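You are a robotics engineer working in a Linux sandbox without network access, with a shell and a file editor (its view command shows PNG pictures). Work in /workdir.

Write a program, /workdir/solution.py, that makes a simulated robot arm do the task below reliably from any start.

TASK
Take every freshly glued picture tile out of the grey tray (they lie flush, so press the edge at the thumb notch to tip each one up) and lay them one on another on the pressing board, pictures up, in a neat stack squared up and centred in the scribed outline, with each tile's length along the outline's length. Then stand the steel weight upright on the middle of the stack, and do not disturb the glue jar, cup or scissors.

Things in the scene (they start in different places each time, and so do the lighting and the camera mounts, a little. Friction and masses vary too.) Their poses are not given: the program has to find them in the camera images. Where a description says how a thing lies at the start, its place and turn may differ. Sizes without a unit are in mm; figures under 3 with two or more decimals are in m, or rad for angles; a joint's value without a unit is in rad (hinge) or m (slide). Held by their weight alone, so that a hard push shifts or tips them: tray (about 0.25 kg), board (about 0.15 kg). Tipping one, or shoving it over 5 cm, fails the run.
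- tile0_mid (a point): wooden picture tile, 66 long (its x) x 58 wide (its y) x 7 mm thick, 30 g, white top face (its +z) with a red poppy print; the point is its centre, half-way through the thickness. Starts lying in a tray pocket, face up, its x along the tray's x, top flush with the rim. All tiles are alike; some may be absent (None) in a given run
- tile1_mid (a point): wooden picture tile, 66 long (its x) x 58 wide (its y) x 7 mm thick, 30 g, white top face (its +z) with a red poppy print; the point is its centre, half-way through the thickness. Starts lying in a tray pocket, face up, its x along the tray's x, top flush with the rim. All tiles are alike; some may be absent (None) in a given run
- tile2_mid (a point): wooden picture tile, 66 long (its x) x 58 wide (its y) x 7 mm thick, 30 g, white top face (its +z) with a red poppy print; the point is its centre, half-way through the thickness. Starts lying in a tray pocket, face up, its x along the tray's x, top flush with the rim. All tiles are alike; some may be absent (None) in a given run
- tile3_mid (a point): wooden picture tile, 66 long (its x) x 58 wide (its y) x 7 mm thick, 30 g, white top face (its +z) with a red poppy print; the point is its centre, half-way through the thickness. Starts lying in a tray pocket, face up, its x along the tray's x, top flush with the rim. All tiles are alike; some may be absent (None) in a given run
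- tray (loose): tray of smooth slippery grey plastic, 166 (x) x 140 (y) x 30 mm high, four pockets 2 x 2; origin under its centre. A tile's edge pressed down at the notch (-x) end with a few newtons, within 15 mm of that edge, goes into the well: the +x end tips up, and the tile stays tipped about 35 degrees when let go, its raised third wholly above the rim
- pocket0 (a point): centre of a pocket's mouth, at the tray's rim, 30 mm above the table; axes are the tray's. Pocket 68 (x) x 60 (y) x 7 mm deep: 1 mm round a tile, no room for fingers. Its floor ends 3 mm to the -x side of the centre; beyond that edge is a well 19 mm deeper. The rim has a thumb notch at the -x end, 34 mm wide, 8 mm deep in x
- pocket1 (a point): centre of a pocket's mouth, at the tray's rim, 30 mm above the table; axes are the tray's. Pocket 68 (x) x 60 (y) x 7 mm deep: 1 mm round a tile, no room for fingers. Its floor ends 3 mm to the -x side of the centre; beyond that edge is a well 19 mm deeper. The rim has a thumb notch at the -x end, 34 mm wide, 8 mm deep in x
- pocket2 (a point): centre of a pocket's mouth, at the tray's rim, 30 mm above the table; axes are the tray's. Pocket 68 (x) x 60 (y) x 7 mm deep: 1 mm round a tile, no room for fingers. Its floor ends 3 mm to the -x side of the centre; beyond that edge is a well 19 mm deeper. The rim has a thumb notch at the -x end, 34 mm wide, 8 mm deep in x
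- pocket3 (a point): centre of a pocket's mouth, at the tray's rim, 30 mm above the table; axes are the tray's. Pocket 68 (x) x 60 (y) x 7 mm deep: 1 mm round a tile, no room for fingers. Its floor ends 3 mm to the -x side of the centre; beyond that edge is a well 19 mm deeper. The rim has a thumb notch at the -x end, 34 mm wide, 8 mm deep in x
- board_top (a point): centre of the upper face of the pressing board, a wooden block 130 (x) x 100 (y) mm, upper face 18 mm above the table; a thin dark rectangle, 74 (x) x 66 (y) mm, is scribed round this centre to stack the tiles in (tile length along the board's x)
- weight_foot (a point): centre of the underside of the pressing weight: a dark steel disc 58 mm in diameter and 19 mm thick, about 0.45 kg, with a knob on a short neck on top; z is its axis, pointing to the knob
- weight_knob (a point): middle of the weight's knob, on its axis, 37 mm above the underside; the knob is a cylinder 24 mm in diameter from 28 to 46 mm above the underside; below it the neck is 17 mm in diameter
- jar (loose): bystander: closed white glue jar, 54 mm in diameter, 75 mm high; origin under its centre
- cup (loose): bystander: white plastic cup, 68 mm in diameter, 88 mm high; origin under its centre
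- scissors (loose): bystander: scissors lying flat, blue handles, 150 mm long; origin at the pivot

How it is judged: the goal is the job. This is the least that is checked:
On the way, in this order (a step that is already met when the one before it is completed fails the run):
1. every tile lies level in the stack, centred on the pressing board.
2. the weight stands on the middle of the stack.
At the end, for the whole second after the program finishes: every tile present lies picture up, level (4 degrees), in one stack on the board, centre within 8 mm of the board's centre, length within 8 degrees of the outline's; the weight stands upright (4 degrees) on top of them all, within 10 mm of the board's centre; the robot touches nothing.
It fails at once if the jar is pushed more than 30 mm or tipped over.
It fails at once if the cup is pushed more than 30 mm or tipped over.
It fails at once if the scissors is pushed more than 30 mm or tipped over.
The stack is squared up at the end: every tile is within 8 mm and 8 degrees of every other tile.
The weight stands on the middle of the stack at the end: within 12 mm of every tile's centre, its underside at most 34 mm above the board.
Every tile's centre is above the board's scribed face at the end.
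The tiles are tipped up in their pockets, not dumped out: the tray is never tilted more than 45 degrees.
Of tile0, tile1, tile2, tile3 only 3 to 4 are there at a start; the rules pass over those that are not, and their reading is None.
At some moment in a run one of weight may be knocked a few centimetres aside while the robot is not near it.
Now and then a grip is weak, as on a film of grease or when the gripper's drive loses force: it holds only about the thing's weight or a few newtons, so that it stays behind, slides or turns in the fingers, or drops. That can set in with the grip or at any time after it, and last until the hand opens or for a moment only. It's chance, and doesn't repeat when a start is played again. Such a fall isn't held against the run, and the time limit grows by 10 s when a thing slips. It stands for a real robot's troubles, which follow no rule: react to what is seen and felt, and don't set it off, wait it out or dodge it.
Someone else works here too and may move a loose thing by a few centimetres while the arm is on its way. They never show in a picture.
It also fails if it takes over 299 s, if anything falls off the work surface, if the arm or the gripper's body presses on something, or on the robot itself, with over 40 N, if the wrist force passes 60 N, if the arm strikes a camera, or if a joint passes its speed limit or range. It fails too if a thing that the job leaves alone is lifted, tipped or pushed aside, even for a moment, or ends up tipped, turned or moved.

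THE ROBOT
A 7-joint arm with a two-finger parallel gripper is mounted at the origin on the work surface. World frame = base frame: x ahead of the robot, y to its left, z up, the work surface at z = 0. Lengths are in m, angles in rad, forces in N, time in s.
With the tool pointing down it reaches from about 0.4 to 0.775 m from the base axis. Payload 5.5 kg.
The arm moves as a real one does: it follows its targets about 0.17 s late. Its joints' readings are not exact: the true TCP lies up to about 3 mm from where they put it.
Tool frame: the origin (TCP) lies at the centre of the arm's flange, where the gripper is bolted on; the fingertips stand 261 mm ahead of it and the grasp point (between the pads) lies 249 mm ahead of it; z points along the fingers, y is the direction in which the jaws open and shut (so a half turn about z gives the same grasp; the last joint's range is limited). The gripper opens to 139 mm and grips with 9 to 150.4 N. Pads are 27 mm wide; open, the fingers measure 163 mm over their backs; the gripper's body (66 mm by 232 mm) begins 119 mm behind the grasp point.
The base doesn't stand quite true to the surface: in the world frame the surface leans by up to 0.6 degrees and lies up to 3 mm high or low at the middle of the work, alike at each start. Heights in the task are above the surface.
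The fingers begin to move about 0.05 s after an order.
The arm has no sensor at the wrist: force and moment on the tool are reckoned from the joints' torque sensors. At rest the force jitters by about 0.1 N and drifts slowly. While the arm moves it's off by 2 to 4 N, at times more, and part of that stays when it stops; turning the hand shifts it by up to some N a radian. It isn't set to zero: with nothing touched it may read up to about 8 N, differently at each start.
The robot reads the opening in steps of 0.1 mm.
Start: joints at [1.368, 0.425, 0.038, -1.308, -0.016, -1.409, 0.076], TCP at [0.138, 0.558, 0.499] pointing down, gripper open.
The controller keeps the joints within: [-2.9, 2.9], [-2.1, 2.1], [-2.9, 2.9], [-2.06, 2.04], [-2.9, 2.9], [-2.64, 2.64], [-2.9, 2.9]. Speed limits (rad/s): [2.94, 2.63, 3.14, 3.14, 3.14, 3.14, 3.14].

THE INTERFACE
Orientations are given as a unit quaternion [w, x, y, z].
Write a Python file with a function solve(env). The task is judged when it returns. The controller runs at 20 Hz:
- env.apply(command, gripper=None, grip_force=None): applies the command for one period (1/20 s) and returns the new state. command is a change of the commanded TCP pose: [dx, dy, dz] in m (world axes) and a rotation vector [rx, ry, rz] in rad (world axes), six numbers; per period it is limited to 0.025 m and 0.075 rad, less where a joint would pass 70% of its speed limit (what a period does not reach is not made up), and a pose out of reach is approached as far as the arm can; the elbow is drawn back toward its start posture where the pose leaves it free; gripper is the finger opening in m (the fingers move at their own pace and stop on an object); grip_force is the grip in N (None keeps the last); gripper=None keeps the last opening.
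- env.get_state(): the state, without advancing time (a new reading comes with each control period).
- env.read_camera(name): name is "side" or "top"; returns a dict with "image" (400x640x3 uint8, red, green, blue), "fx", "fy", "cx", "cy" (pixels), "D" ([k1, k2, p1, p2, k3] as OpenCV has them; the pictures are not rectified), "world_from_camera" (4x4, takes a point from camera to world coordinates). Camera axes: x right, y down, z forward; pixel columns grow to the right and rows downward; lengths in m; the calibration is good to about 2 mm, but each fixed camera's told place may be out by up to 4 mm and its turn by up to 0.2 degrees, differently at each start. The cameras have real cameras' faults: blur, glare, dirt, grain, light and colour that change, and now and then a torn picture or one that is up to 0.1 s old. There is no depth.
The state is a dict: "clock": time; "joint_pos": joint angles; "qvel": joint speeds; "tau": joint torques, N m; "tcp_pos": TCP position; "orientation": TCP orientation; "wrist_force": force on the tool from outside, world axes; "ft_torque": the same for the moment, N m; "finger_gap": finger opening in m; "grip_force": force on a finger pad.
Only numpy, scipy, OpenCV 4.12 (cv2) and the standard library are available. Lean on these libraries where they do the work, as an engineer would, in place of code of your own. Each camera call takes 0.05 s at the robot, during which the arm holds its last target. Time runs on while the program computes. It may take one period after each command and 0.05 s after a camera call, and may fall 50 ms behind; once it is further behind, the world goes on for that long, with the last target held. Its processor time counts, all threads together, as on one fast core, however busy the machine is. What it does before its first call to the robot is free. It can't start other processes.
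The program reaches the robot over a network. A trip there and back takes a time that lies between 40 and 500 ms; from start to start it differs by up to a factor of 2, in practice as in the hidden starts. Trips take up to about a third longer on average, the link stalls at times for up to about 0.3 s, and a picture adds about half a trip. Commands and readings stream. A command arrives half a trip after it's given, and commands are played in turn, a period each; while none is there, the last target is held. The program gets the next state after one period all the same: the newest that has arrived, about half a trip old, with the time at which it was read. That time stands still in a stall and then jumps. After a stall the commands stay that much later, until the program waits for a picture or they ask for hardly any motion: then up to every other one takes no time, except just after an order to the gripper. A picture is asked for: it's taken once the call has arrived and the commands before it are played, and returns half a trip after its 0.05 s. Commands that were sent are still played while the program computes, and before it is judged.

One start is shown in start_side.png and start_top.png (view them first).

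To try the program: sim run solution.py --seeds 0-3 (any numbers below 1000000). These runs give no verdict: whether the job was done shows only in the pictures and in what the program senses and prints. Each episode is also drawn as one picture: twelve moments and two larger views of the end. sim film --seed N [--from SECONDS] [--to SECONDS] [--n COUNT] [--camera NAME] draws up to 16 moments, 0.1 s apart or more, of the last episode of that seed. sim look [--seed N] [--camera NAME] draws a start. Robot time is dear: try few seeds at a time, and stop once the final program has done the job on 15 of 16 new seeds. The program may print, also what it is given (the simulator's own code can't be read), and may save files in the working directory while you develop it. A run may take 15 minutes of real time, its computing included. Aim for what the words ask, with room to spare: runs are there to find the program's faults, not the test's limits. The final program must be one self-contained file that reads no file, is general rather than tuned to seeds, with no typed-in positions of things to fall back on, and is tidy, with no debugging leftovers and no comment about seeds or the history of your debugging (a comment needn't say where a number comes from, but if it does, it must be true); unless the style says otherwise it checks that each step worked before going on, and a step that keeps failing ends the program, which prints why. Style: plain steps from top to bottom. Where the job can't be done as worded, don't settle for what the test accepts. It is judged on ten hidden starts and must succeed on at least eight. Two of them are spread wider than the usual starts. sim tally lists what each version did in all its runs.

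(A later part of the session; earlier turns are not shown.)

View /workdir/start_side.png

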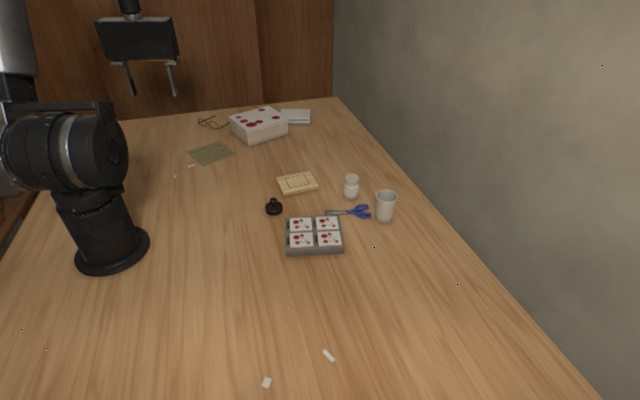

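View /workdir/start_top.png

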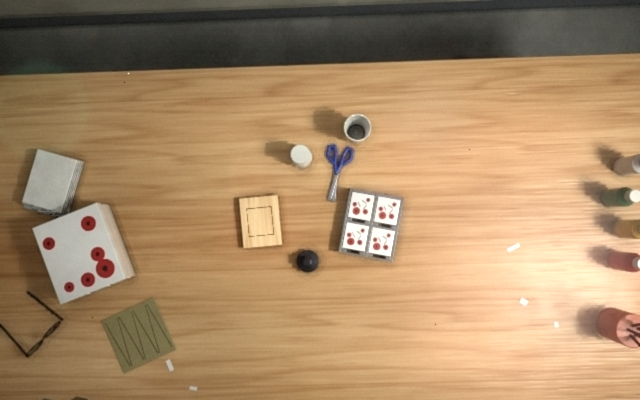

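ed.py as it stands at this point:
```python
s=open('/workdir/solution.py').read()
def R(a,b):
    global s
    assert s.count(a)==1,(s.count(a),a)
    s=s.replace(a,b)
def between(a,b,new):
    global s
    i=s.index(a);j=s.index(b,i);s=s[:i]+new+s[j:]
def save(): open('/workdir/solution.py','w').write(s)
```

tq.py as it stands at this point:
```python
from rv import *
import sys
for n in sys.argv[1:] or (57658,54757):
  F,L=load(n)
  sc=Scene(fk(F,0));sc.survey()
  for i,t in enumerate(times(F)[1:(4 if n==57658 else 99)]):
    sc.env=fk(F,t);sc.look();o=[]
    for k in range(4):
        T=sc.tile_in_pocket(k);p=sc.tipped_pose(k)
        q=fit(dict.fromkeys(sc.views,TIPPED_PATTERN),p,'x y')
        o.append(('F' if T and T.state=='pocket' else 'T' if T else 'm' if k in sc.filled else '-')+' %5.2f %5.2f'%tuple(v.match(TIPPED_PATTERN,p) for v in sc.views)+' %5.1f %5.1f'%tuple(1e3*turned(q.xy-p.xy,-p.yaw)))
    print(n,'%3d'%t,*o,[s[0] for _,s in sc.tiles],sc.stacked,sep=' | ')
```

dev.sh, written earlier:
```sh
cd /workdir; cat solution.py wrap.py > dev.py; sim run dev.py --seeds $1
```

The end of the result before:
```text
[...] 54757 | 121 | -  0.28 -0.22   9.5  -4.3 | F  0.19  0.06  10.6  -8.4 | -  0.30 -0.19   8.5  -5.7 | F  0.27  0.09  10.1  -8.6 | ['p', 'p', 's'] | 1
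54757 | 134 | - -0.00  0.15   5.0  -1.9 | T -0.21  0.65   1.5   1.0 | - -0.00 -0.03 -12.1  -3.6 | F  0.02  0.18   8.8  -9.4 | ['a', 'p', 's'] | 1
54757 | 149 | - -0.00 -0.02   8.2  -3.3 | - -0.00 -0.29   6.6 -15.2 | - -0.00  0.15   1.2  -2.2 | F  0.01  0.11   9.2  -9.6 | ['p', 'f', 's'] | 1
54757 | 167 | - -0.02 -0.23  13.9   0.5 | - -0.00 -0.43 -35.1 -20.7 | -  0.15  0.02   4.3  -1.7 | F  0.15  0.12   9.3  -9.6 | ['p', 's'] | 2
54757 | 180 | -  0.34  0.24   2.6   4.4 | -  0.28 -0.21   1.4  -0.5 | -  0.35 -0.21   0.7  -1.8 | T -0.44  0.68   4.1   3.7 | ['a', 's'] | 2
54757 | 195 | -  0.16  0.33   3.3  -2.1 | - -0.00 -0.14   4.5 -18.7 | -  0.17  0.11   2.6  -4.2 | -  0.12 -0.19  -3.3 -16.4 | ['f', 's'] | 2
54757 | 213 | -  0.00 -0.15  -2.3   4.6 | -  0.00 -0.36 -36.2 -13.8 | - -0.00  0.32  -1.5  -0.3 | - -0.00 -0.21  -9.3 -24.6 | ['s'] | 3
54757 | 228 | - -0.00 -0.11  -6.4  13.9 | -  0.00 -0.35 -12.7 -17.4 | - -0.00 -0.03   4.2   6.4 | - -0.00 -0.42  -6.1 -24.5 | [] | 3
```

```bash
cd /workdir && cat > e.py <<'E'
from ed import *
R('''    def is_centred(self, pose):
        return np.linalg.norm(pose.xy - self.board.xy) < 0.008

''','')
R('''        if len(tiles) == len(in_pockets) and all(map(self.is_centred, on_board)):
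            for pocket in set(self.filled) - set(in_pockets):       # nothing came out, so it is still there
''','''        strays = [pose for pose in on_board if np.linalg.norm(pose.xy - self.board.xy) > 0.008]
        if len(tiles) == len(in_pockets) and not strays:        # none has come out, so none has gone
            for pocket in set(self.filled) - set(in_pockets):
''')
R("for view in self.views) > 0.55:\n            return Tile(pose, \"askew\")","for view in self.views) > 0.5:\n            return Tile(pose, \"askew\")")
save()
E
python e.py && awk 'length>110' solution.py; sh dev.sh 3002,3003,133,3007 2>&1 | grep -v "^      feel"
```

```text
seed 3002: ran (219.89 s, 15.32 s of it while the program computed)
  peaks (forces smoothed over 0.04 s; joint_speed as a share of its limit): {'wrist_N': 29.92, 'joint_speed': 0.49}; upsets: ['weight knocked at 30.8 s']
  printed:
       # p p p p [] n0/4 T(479 -139 -10 1.00 1.00) B(425.2 258.6 10.6 1.00) W(418 146 0) off [0.0, 0.0] [0.0, 0.0]
      1.9 s: tip up a tile
          feel 39.0->28.7 (low 19.0) 5.1s [-2, -2, -1, -1, 1, 5, 7, 10, 14, 18, 21, 24, 23, -1]
          feel 47.9->34.9 (low 31.4) 4.2s [2, 5, 8, 10, 15, 19, 22, 25, 26, 17, 7, 2, -1, -1]
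       # a(430 -165 29 y-10 p-37 r0) p p p [] n0/4 T(479 -139 -10 0.99 0.99) B(425.2 258.6 10.6 1.00) W(418 146 0) off [0.0, 0.0] [0.0, 0.0]
     24.0 s: lay a tile level
          feel 34.7->None (low 30.2) 2.1s 
       # p p p f(361 -296 7 y12 p0 r0) [] n0/4 T(478 -138 -10 0.99 0.98) B(425.2 258.6 10.6 0.97) W(459 158 0) off [0.9, -2.4] [1.0, -1.9]
     37.3 s: stack a tile
          feel 10.5->0.3 (low -8.0) 4.5s [-1, -1, -1, -1, -1, 17, 18, 20, 23, 26, 28, 28, 9, 0]
          feel 33.7->15.7 (low 2.8) 6.6s [-1, -2, -1, -1, -1, 2, 10, 12, 15, 19, 22, 22, 9, -1]
       # p p p s(427 257 25 y11 p0 r0) [([1.0, -1.8], -0.1)] n1/4 T(478 -138 -10 0.99 0.99) B(425.2 258.6 10.6 0.96) W(459 158 0) off [0.5, -0.7] [1.0, -1.9]
     61.6 s: tip up a tile
          feel 47.9->35.8 (low 31.4) 5.1s [11, 13, 14, 17, 20, 22, 21, 11, 1, 0, 0, 0, 0, 0]
       # a(441 -96 29 y-10 p-37 r0) p p s(427 257 25 y11 p0 r0) [([1.0, -1.8], -0.0)] n1/4 T(478 -138 -10 0.99 0.97) B(425.2 258.6 10.6 0.96) W(459 158 0) off [0.5, -0.7] [1.0, -1.9]
     74.8 s: lay a tile level
          feel 34.8->None (low 30.3) 2.1s 
       # p p f(360 -300 7 y10 p0 r0) s(427 257 25 y11 p0 r0) [([1.0, -1.8], -0.0)] n1/4 T(476 -137 -10 0.98 0.97) B(425.2 258.6 10.6 0.96) W(459 158 0) off [0.5, -0.7] [1.0, -1.7]
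     88.7 s: stack a tile
          feel 8.6->None (low 1.1) 3.5s 
          feel 30.9->21.8 (low 14.5) 4.2s [-1, -1, -1, -1, -1, 5, 11, 14, 22, 27, 20, 22, 3, -1]
       # p p s(426 259 32 y11 p0 r0) [([1.3, -0.0], 0.1)] n2/4 T(477 -137 -10 0.98 0.97) B(425.2 258.7 10.6 0.94) W(459 158 0) off [0.5, -0.7] [1.0, -1.7]
    109.4 s: tip up a tile
          feel 47.9->35.6 (low 31.4) 4.0s [4, 7, 8, 12, 15, 17, 19, 12, 1, -1, -2, -2, -2, -2]
       # a(507 -177 29 y-10 p-37 r0) p s(426 259 32 y11 p0 r0) [([1.3, -0.0], 0.1)] n2/4 T(477 -138 -10 0.98 0.97) B(425.2 258.7 10.7 0.94) W(459 158 0) off [0.5, -0.7] [1.0, -1.7]
    121.6 s: lay a tile level
          feel 35.0->None (low 30.5) 2.4s 
       # p f(360 -300 7 y11 p0 r0) s(426 259 32 y11 p0 r0) [([1.3, -0.0], 0.1)] n2/4 T(475 -137 -10 0.98 0.96) B(425.2 258.7 10.6 0.94) W(459 158 0) off [0.5, -0.7] [1.0, -1.7]
    135.7 s: stack a tile
          feel 8.6->None (low 1.1) 3.1s 
          feel 37.0->28.9 (low 20.6) 4.6s [-1, -1, -1, -1, 3, 10, 14, 18, 23, 26, 19, 23, 10, -1]
       # p s(426 259 39 y11 p0 r0) [([1.2, -0.1], -0.1)] n3/4 T(476 -137 -10 0.94 0.97) B(425.1 258.7 10.7 0.90) W(459 158 0) off [0.5, -0.7] [1.0, -1.7]
    155.9 s: tip up a tile
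          feel 47.9->34.8 (low 31.4) 4.1s [1, 4, 7, 10, 13, 15, 16, 8, 0, -1, -1, -2, -2, -2]
       # a(518 -110 29 y-10 p-37 r0) s(426 259 39 y11 p0 r0) [([1.2, -0.1], -0.0)] n3/4 T(476 -137 -10 0.97 0.95) B(425.2 258.7 10.7 0.92) W(459 158 0) off [0.5, -0.7] [1.0, -1.7]
    168.8 s: lay a tile level
          feel 35.0->None (low 30.5) 2.1s 
       # f(360 -300 7 y11 p0 r0) s(426 259 39 y11 p0 r0) [([1.2, -0.1], -0.1)] n3/4 T(475 -137 -10 0.97 0.96) B(425.2 258.7 10.6 0.92) W(459 158 0) off [0.5, -0.7] [1.0, -1.6]
    182.9 s: stack a tile
          feel 8.6->None (low 1.1) 3.0s 
          feel 44.1->35.9 (low 27.7) 3.3s [0, 0, 0, -1, -1, -1, 0, 2, 10, 16, 22, 28, 22, 0]
       # s(427 259 46 y11 p0 r0) [([1.9, 0.2], 0.0)] n4/4 T(474 -138 -10 0.97 0.96) B(425.1 258.8 10.7 0.90) W(459 158 0) off [0.6, -0.9] [1.0, -1.6]
    201.8 s: stand the weight on the stack
          feel 23.5->None (low 20.4) 1.8s 
          feel 71.1->65.9 (low 49.7) 2.7s [-3, -4, -4, -3, -4, -3, 5, 8, 9, 11, 14, 14, 6, -3]
       #  [] n4/4 T(474 -137 -10 0.97 0.96) B(425.2 258.4 10.8 0.95) W(424 260 46) off [0.6, -0.9] [1.0, -1.6]
    Done: 4 tiles are stacked under the weight.
    {'park': 30, 'move': 64, 'settle': 12, 'feel_down': 69, 'grip': 4, 'release': 4} frames 78
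    /workdir/data/r57658.pkl
seed 3003: ran (174.08 s, 11.98 s of it while the program computed)
  peaks (forces smoothed over 0.04 s; joint_speed as a share of its limit): {'wrist_N': 36.53, 'joint_speed': 0.43}; upsets: ['weight knocked at 10.0 s']
  printed:
       # p p p [] n0/3 T(496 130 6 1.00 1.00) B(427.3 -197.5 2.5 1.00) W(609 -49 0) off [0.0, 0.0] [0.0, 0.0]
      1.9 s: tip up a tile
          feel 39.0->26.6 (low 19.0) 5.3s [-3, -3, -3, -3, -3, 2, 6, 12, 16, 22, 27, 33, 27, 0]
          feel 45.7->35.8 (low 29.2) 3.3s [0, 0, 1, 4, 7, 9, 13, 16, 19, 18, 10, 5, 2, 0]
       # p a(448 159 29 y6 p-37 r0) p [] n0/3 T(496 130 6 0.99 0.98) B(427.2 -197.5 2.5 1.00) W(620 -98 0) off [0.0, 0.0] [0.0, 0.0]
     25.1 s: lay a tile level
          feel 32.6->None (low 28.1) 2.4s 
       # p p f(421 -52 7 y1 p0 r0) [] n0/3 T(495 128 7 0.99 0.98) B(427.4 -197.5 2.5 0.99) W(620 -98 0) off [-0.1, 2.4] [-0.2, 3.2]
     39.8 s: stack a tile
          feel 8.3->-1.5 (low -10.2) 4.5s [-1, -1, -1, -2, -1, 0, 11, 19, 22, 28, 34, 32, 15, -1]
          feel 28.0->18.9 (low 6.3) 3.9s [-2, -2, -2, -2, -2, 6, 11, 13, 16, 21, 23, 24, 22, 1]
       # p p s(427 -196 25 y2 p0 r0) [([-0.4, 1.5], -0.0)] n1/3 T(495 128 7 0.98 0.98) B(427.2 -197.5 2.5 0.99) W(620 -99 0) off [-0.1, 0.9] [-0.2, 3.1]
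     59.2 s: tip up a tile
          feel 46.2->35.4 (low 29.7) 3.7s [1, 4, 7, 10, 12, 14, 17, 20, 19, 14, 7, 3, 0, -1]
       # a(456 89 29 y7 p-37 r0) p s(427 -196 25 y3 p0 r0) [([-0.4, 1.4], -0.0)] n1/3 T(495 128 7 0.99 0.97) B(427.2 -197.5 2.5 0.99) W(619 -99 0) off [-0.1, 0.9] [-0.2, 3.1]
     72.7 s: lay a tile level
          feel 32.9->None (low 28.4) 2.4s 
       # p f(421 -50 7 y3 p0 r0) s(427 -196 25 y3 p0 r0) [([-0.4, 1.3], 0.2)] n1/3 T(493 129 7 0.94 0.96) B(427.1 -197.4 2.4 0.99) W(621 -99 0) off [-0.1, 0.9] [-0.1, 2.0]
     86.8 s: stack a tile
          feel 6.7->None (low -0.8) 3.2s 
          feel 34.1->25.5 (low 17.7) 3.9s [-1, -1, -1, -2, -2, -2, 10, 12, 14, 19, 22, 24, 16, 0]
       # p s(426 -197 32 y2 p0 r0) [([-1.1, 0.0], 0.1)] n2/3 T(493 129 7 0.97 0.97) B(426.9 -197.4 2.4 0.95) W(621 -99 0) off [-0.0, 0.9] [-0.1, 2.0]
    105.3 s: tip up a tile
          feel 45.8->35.8 (low 29.3) 3.4s [0, 1, 2, 5, 8, 10, 14, 16, 18, 16, 12, 6, 3, 1]
       # a(526 166 29 y7 p-37 r0) s(426 -197 32 y2 p0 r0) [([-1.2, 0.1], -0.0)] n2/3 T(494 128 7 0.98 0.95) B(427.0 -197.4 2.5 0.94) W(619 -99 0) off [-0.0, 0.9] [-0.1, 2.0]
    118.1 s: lay a tile level
          feel 33.0->None (low 28.5) 2.4s 
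       # f(419 -50 7 y2 p0 r0) s(426 -197 32 y2 p0 r0) [([-1.2, 0.1], -0.0)] n2/3 T(493 128 7 0.97 0.96) B(427.0 -197.4 2.5 0.94) W(619 -99 0) off [-0.0, 0.9] [-0.0, 1.7]
    133.4 s: stack a tile
          feel 6.7->None (low -0.8) 3.2s 
          feel 40.7->32.5 (low 24.3) 3.8s [-1, -1, 0, 0, -1, 4, 10, 13, 16, 21, 25, 26, 18, 0]
       # s(426 -197 39 y2 p0 r0) [([-0.9, -0.2], -0.1)] n3/3 T(492 128 8 0.97 0.96) B(426.7 -197.3 2.4 0.88) W(620 -99 0) off [-0.1, 0.9] [-0.0, 1.7]
    151.5 s: stand the weight on the stack
          feel 27.3->None (low 22.4) 2.3s 
          feel 67.7->62.8 (low 46.3) 2.8s [-6, -5, -5, -5, 0, 5, 9, 11, 13, 18, 18, 15, 1, -5]
       #  [] n3/3 T(492 128 8 0.97 0.96) B(427.0 -197.4 2.4 0.83) W(428 -197 39) off [-0.1, 0.9] [-0.0, 1.7]
    Done: 3 tiles are stacked under the weight.
    {'park': 22, 'move': 40, 'settle': 11, 'feel_down': 51, 'grip': 3, 'release': 4} frames 110
    /workdir/data/r54757.pkl
seed 133: ran (243.27 s, 16.02 s of it while the program computed)
  peaks (forces smoothed over 0.04 s; joint_speed as a share of its limit): {'wrist_N': 31.29, 'joint_speed': 0.52}; upsets: ['board was moved 21 mm at 36.6 s']
  printed:
       # p p p p [] n0/4 T(510 161 4 1.00 1.00) B(647.1 -126.7 16.9 1.00) W(486 -77 0) off [0.0, 0.0] [0.0, 0.0]
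      1.9 s: tip up a tile
          feel 39.0->26.3 (low 19.0) 5.3s [1, 1, 1, 1, 1, 2, 8, 13, 18, 22, 28, 33, 23, 0]
          feel 45.4->36.5 (low 28.9) 3.8s [7, 9, 13, 16, 18, 20, 21, 22, 24, 25, 20, 14, 8, 4]
       # p a(464 194 29 y4 p-37 r0) p p [] n0/4 T(511 163 4 0.84 0.98) B(647.1 -126.6 16.9 0.99) W(486 -76 0) off [0.0, 0.0] [0.0, 0.0]
     25.3 s: lay a tile level
          feel 32.3->None (low 27.8) 2.3s 
       # p p p f(370 -220 7 y18 p0 r0) [] n0/4 T(510 162 4 0.85 0.98) B(643.3 -147.1 16.8 0.97) W(487 -76 0) off [-0.1, 0.5] [-0.1, 0.7]
     41.2 s: stack a tile
          feel 11.8->-0.2 (low -14.2) 5.0s [1, 1, 1, 1, 0, 2, 15, 19, 22, 27, 32, 31, 14, 1]
          feel 30.6->18.0 (low 4.0) 5.6s [0, 1, 3, 7, 8, 12, 14, 17, 19, 21, 22, 15, 7, 2]
       # p p p s(643 -147 25 y17 p0 r0) [([-0.1, -0.3], -0.1)] n1/4 T(510 162 4 0.97 0.99) B(643.3 -147.0 16.9 0.97) W(487 -78 0) off [-0.2, 0.7] [-0.1, 0.7]
     64.7 s: tip up a tile
          feel 45.6->36.9 (low 29.1) 3.1s [1, 3, 5, 8, 11, 14, 18, 21, 23, 19, 12, 7, 3, 1]
       # a(468 125 29 y4 p-37 r0) p p s(643 -147 25 y17 p0 r0) [([-0.1, -0.3], -0.1)] n1/4 T(510 162 4 0.98 0.90) B(643.3 -147.0 16.9 0.97) W(487 -79 0) off [-0.2, 0.7] [-0.1, 0.7]
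     77.0 s: lay a tile level
          feel 32.4->None (low 27.9) 2.3s 
       # p p f(370 -220 7 y17 p0 r0) s(643 -147 25 y17 p0 r0) [([-0.1, -0.3], -0.0)] n1/4 T(509 162 4 0.95 0.96) B(643.2 -146.9 16.8 0.96) W(487 -79 0) off [-0.2, 0.7] [-0.2, 1.1]
     92.4 s: stack a tile
          feel 8.0->None (low 0.5) 3.1s 
          feel 33.2->24.7 (low 16.8) 4.5s [1, 1, 1, 1, 6, 10, 10, 11, 14, 17, 19, 19, 12, 1]
       # p p s(643 -147 32 y17 p0 r0) [([-0.3, 0.0], -0.1)] n2/4 T(510 161 5 0.97 0.98) B(643.3 -147.1 16.9 0.86) W(487 -79 0) off [-0.2, 0.9] [-0.2, 1.1]
    112.8 s: tip up a tile
          feel 45.5->36.5 (low 29.0) 3.0s [3, 3, 3, 5, 8, 11, 13, 16, 18, 19, 14, 9, 4, 3]
       # p a(544 199 29 y3 p-37 r0) s(643 -147 32 y17 p0 r0) [([-0.3, -0.0], -0.0)] n2/4 T(510 163 3 0.92 0.85) B(643.3 -147.1 16.9 0.86) W(486 -79 0) off [-0.2, 0.9] [-0.2, 1.1]
    124.7 s: lay a tile level
          feel 32.7->None (low 28.2) 2.2s 
       # p f(369 -222 7 y18 p0 r0) s(643 -147 32 y17 p0 r0) [([-0.2, -0.0], -0.1)] n2/4 T(510 162 4 0.96 0.86) B(643.3 -147.1 16.9 0.86) W(486 -80 0) off [-0.2, 0.9] [-0.2, 1.2]
    141.1 s: stack a tile
          feel 8.0->None (low 0.5) 3.1s 
             it slipped out of the fingers
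       # p f(366 -218 7 y18 p0 r0) s(643 -147 32 y17 p0 r0) [([-0.3, -0.4], 0.0)] n2/4 T(508 162 4 0.83 0.95) B(643.2 -146.7 16.8 0.87) W(486 -79 0) off [-0.2, 0.9] [-0.2, 1.2]
    153.2 s: stack a tile
          feel 8.1->None (low 0.6) 3.1s 
          feel 39.9->31.7 (low 23.4) 4.3s [1, 3, 8, 9, 9, 10, 12, 14, 15, 16, 16, 17, 9, 0]
       # p s(643 -147 39 y17 p0 r0) [([0.0, 0.2], 0.1)] n3/4 T(509 163 3 0.89 0.88) B(643.2 -147.0 16.8 0.85) W(486 -80 0) off [-0.3, 1.0] [-0.2, 1.2]
    173.5 s: tip up a tile
          feel 45.5->36.4 (low 29.0) 3.3s [2, 3, 6, 8, 10, 13, 15, 15, 19, 21, 15, 10, 6, 3]
       # a(548 130 29 y4 p-37 r0) s(643 -147 39 y17 p0 r0) [([-0.0, 0.2], 0.1)] n3/4 T(510 161 4 0.93 0.95) B(643.3 -147.1 16.9 0.85) W(487 -79 0) off [-0.3, 1.0] [-0.2, 1.2]
    185.9 s: lay a tile level
          feel 32.7->None (low 28.2) 2.2s 
       # f(368 -220 7 y18 p0 r0) s(643 -147 39 y17 p0 r0) [([0.0, 0.2], 0.1)] n3/4 T(510 162 4 0.96 0.87) B(643.3 -147.1 16.9 0.85) W(486 -79 0) off [-0.3, 1.0] [-0.1, 0.7]
    201.8 s: stack a tile
          feel 8.0->None (low 0.5) 3.2s 
          feel 46.9->38.6 (low 30.5) 3.5s [1, 1, 0, 0, 0, 0, 3, 7, 12, 14, 15, 17, 17, 2]
       # s(644 -147 46 y17 p0 r0) [([0.2, -0.0], 0.0)] n4/4 T(509 160 5 0.93 0.93) B(643.3 -147.2 16.9 0.84) W(486 -80 0) off [-0.3, 1.2] [-0.1, 0.7]
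    221.0 s: stand the weight on the stack
          feel 26.8->None (low 22.6) 2.2s 
          feel 73.8->69.0 (low 52.4) 3.4s [18, 18, 12, 3, 1, -1, -3, -3, -4, -3, -3, -3, -3, -3]
       #  [] n4/4 T(508 163 4 0.92 0.93) B(643.3 -147.1 16.9 0.85) W(640 -146 46) off [-0.3, 1.2] [-0.1, 0.7]
    Done: 4 tiles are stacked under the weight.
    {'park': 32, 'move': 65, 'settle': 14, 'feel_down': 69, 'grip': 4, 'release': 5} frames 147
    /workdir/data/r55963.pkl
seed 3007: ran (164.38 s, 12.83 s of it while the program computed)
  peaks (forces smoothed over 0.04 s; joint_speed as a share of its limit): {'wrist_N': 32.85, 'joint_speed': 0.45}; upsets: ['board was moved 22 mm at 33.7 s', 'weight knocked at 47.5 s']
  printed:
       # p p p [] n0/3 T(525 -217 7 1.00 1.00) B(556.1 160.7 -19.0 1.00) W(493 -53 0) off [0.0, 0.0] [0.0, 0.0]
      1.9 s: tip up a tile
          feel 39.0->29.1 (low 19.0) 5.1s [-1, -1, -2, -1, 4, 6, 8, 11, 14, 16, 19, 20, 15, -2]
          feel 48.2->38.4 (low 31.7) 3.7s [4, 8, 11, 13, 16, 19, 18, 6, 0, 0, 0, 0, 0, 0]
       # p a(478 -189 29 y7 p-37 r0) p [] n0/3 T(526 -217 7 0.96 0.97) B(556.1 160.8 -19.0 0.99) W(493 -53 0) off [0.0, 0.0] [0.0, 0.0]
     23.1 s: lay a tile level
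          feel 35.1->None (low 30.6) 2.1s 
       # p p f(382 190 7 y-19 p0 r0) [] n0/3 T(524 -217 7 0.96 0.99) B(539.5 146.6 -18.8 0.95) W(493 -53 0) off [-0.2, -0.5] [-0.2, -0.6]
     37.7 s: stack a tile
          feel 15.1->-3.4 (low -11.9) 6.6s [-1, -1, -1, -1, -1, -1, 15, 21, 24, 30, 34, 27, 4, -1]
          feel 27.1->15.7 (low 4.8) 3.4s [0, -1, 0, 1, 0, 9, 14, 16, 20, 24, 25, 16, 6, 1]
       # p p s(539 147 25 y-19 p0 r0) [([-0.4, -0.0], -0.2)] n1/3 T(524 -218 7 0.95 0.84) B(539.6 146.5 -18.8 0.95) W(513 -88 0) off [-0.1, -0.4] [-0.2, -0.6]
     57.8 s: tip up a tile
          feel 48.1->39.0 (low 31.6) 3.4s [2, 4, 8, 10, 13, 15, 17, 8, 0, -2, -2, -1, -1, -1]
       # a(485 -257 29 y7 p-37 r0) p s(539 147 25 y-19 p0 r0) [([-0.3, -0.1], -0.2)] n1/3 T(525 -218 7 0.92 0.80) B(539.5 146.6 -18.8 0.95) W(513 -88 0) off [-0.1, -0.4] [-0.2, -0.6]
     68.8 s: lay a tile level
          feel 35.1->None (low 30.6) 2.4s 
       # p f(373 199 7 y-18 p0 r0) s(539 147 25 y-19 p0 r0) [([-0.2, -0.1], -0.2)] n1/3 T(523 -218 7 0.93 0.82) B(539.5 146.6 -18.8 0.95) W(513 -88 0) off [-0.1, -0.4] [-0.2, -0.6]
     84.3 s: stack a tile
          feel 5.0->None (low -2.5) 3.0s 
          feel 30.9->22.9 (low 14.5) 4.1s [-1, -1, -1, -1, 2, 8, 11, 15, 18, 20, 22, 17, 5, 0]
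       # p s(538 147 32 y-19 p0 r0) [([-1.3, -0.3], 0.0)] n2/3 T(523 -218 7 0.89 0.81) B(539.5 146.5 -18.8 0.93) W(513 -88 0) off [-0.0, -0.0] [-0.2, -0.6]
    101.3 s: tip up a tile
          feel 48.2->38.3 (low 31.7) 3.6s [4, 7, 9, 12, 14, 17, 17, 9, 0, -2, -2, -2, -2, -2]
       # a(555 -181 29 y7 p-37 r0) s(538 147 32 y-19 p0 r0) [([-1.3, -0.4], 0.0)] n2/3 T(524 -219 7 0.90 0.77) B(539.5 146.6 -18.8 0.95) W(513 -88 0) off [-0.0, -0.0] [-0.2, -0.6]
    112.9 s: lay a tile level
          feel 35.2->None (low 30.7) 2.5s 
       # f(372 200 7 y-19 p0 r0) s(538 147 32 y-19 p0 r0) [([-1.2, -0.3], 0.1)] n2/3 T(523 -220 7 0.89 0.82) B(539.5 146.6 -18.8 0.94) W(513 -88 0) off [-0.0, -0.0] [-0.3, 0.7]
    128.6 s: stack a tile
          feel 5.0->None (low -2.5) 2.8s 
          feel 38.1->29.8 (low 21.7) 3.9s [-1, 0, 0, -1, -1, 5, 9, 11, 16, 19, 22, 22, 10, -1]
       # s(538 147 39 y-18 p0 r0) [([-1.1, -0.0], 0.3)] n3/3 T(523 -220 7 0.90 0.82) B(539.5 146.5 -18.7 0.94) W(513 -88 0) off [0.0, 0.0] [-0.3, 0.7]
    145.4 s: stand the weight on the stack
          feel 25.9->None (low 22.3) 1.9s 
          feel 65.0->59.6 (low 43.6) 2.9s [-4, -4, -4, -5, 1, 5, 5, 7, 13, 14, 14, 8, -1, -4]
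       #  [] n3/3 T(523 -219 7 0.89 0.96) B(539.6 146.3 -18.8 0.91) W(541 148 39) off [0.0, 0.0] [-0.3, 0.7]
    Done: 3 tiles are stacked under the weight.
    {'park': 20, 'move': 46, 'settle': 11, 'feel_down': 51, 'grip': 3, 'release': 3} frames 62
    /workdir/data/r54641.pkl
seed 133 drawn, picture: /workdir/pics/film_61_133.png
seed 3002 drawn, picture: /workdir/pics/film_61_3002.png
seed 3003 drawn, picture: /workdir/pics/film_61_3003.png
seed 3007 drawn, picture: /workdir/pics/film_61_3007.png
4 run
```

```bash
cd /workdir && python tq.py 55963 54641 | cut -c1-150 | grep -E "\| (T|m) "; sed -n '/def find_tiles/,/self.tiles = tiles/p' solution.py; grep -n "turned(POCKETS\|import" solution.py; python -m pyflakes solution.py 2>&1 | head
```

```text
55963 |  25 | F  0.14  0.18   8.9  -9.0 | T -0.34  0.74   2.8   4.4 | F  0.13  0.25   9.3   6.9 | F  0.11  0.05   7.3 -10.9 | ['p', 'a', 'p', 'p'] | 0
55963 |  77 | T -0.34  0.77  -3.0  -8.2 | - -0.00  0.01   8.0  -4.9 | F  0.06  0.26   7.0 -10.1 | F  0.04  0.16   5.9 -10.0 | ['a', 'p', 'p', 's'] | 1
55963 | 124 | - -0.00  0.26   8.8  -2.7 | - -0.00 -0.08   6.8 -18.1 | F  0.05  0.20   8.1 -10.1 | T -0.33  0.77  -3.0  -9.1 | ['p', 'a', 's'] | 2
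55963 | 185 | -  0.00  0.38   7.4  -7.1 | - -0.00 -0.10   0.6 -21.5 | T -0.25  0.76  -2.4  -1.4 | -  0.00 -0.10   3.3  -7.2 | ['a', 's'] | 3
54641 |  23 | F  0.48  0.29   6.1  -0.7 | T  0.88  0.87   0.5  -1.2 | -  0.04 -0.44  10.3  11.0 | F  0.46  0.24   6.6  -0.1 | ['p', 'a', 'p'] | 0
54641 |  68 | T  0.88  0.90   0.8   0.1 | - -0.33 -0.39  13.4  12.3 | - -0.07 -0.38   9.1  -8.0 | F  0.52  0.24   6.7   1.3 | ['a', 'p', 's'] | 1
54641 | 112 | - -0.25 -0.40 -10.9  12.4 | - -0.21 -0.41  -8.5   7.4 | - -0.28 -0.44  -1.2 -13.6 | T  0.86  0.88   0.3   1.5 | ['a', 's'] | 2
    def find_tiles(self, guesses):
        """Sort the tiles in sight by how they lie.  Those out of sight are in the stack."""
        in_pockets = {pocket: tile for pocket in range(len(POCKETS)) if (tile := self.tile_in_pocket(pocket))}
        tiles = list(in_pockets.values())
        guesses = [guess for guess in guesses
                   if all(np.linalg.norm(guess.xy - tile.pose.xy) > 0.02 for tile in tiles)]
        on_board = []
        for pose in filter(None, map(self.measure_tile, guesses)):
            if pose.tilt > LEVEL_TOLERANCE:
                tiles.append(Tile(pose, "askew"))
            elif self.board.distance(pose.xy, BOARD) < 0:
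                on_board.append(pose)
            elif self.tray.distance(pose.xy, TRAY) < 0:
                tiles.append(Tile(self.level_tile(pose, TRAY_TOP + TILE_THICK), "askew"))
            else:
                tiles.append(Tile(self.level_tile(pose, TILE_THICK), "flat"))
        strays = [pose for pose in on_board if np.linalg.norm(pose.xy - self.board.xy) > 0.008]
        if len(tiles) == len(in_pockets) and not strays:        # none has come out, so none has gone
            for pocket in set(self.filled) - set(in_pockets):
                in_pockets[pocket] = Tile(self.tipped_pose(pocket), "askew")
            tiles = list(in_pockets.values())
        self.filled = list(in_pockets)
        self.count = self.count or len(tiles)
        self.stacked = max(self.count - len(tiles) - bool(on_board), 0)
        if on_board:
            pose = self.level_tile(max(on_board, key=lambda pose: pose.z), self.stack_top + TILE_THICK)
            off = np.linalg.norm(pose.xy - self.board.xy)
            if off < STACK_TOLERANCE and abs(half_turn(pose.yaw - self.board.yaw)) < TURN_TOLERANCE:
                tiles.append(Tile(pose, "stacked"))
                self.stacked += 1
                self.align_side(pose)
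            else:       # one that fell on the stack is taken off, to see that those below are in place
                tiles.append(Tile(pose, "askew" if self.stacked and off > 0.012 else "flat"))
        self.tiles = tiles
8:from collections import Counter, deque, namedtuple
10:import cv2
11:import numpy as np
12:from scipy import ndimage
13:from scipy.optimize import least_squares
14:from scipy.spatial.transform import Rotation
```

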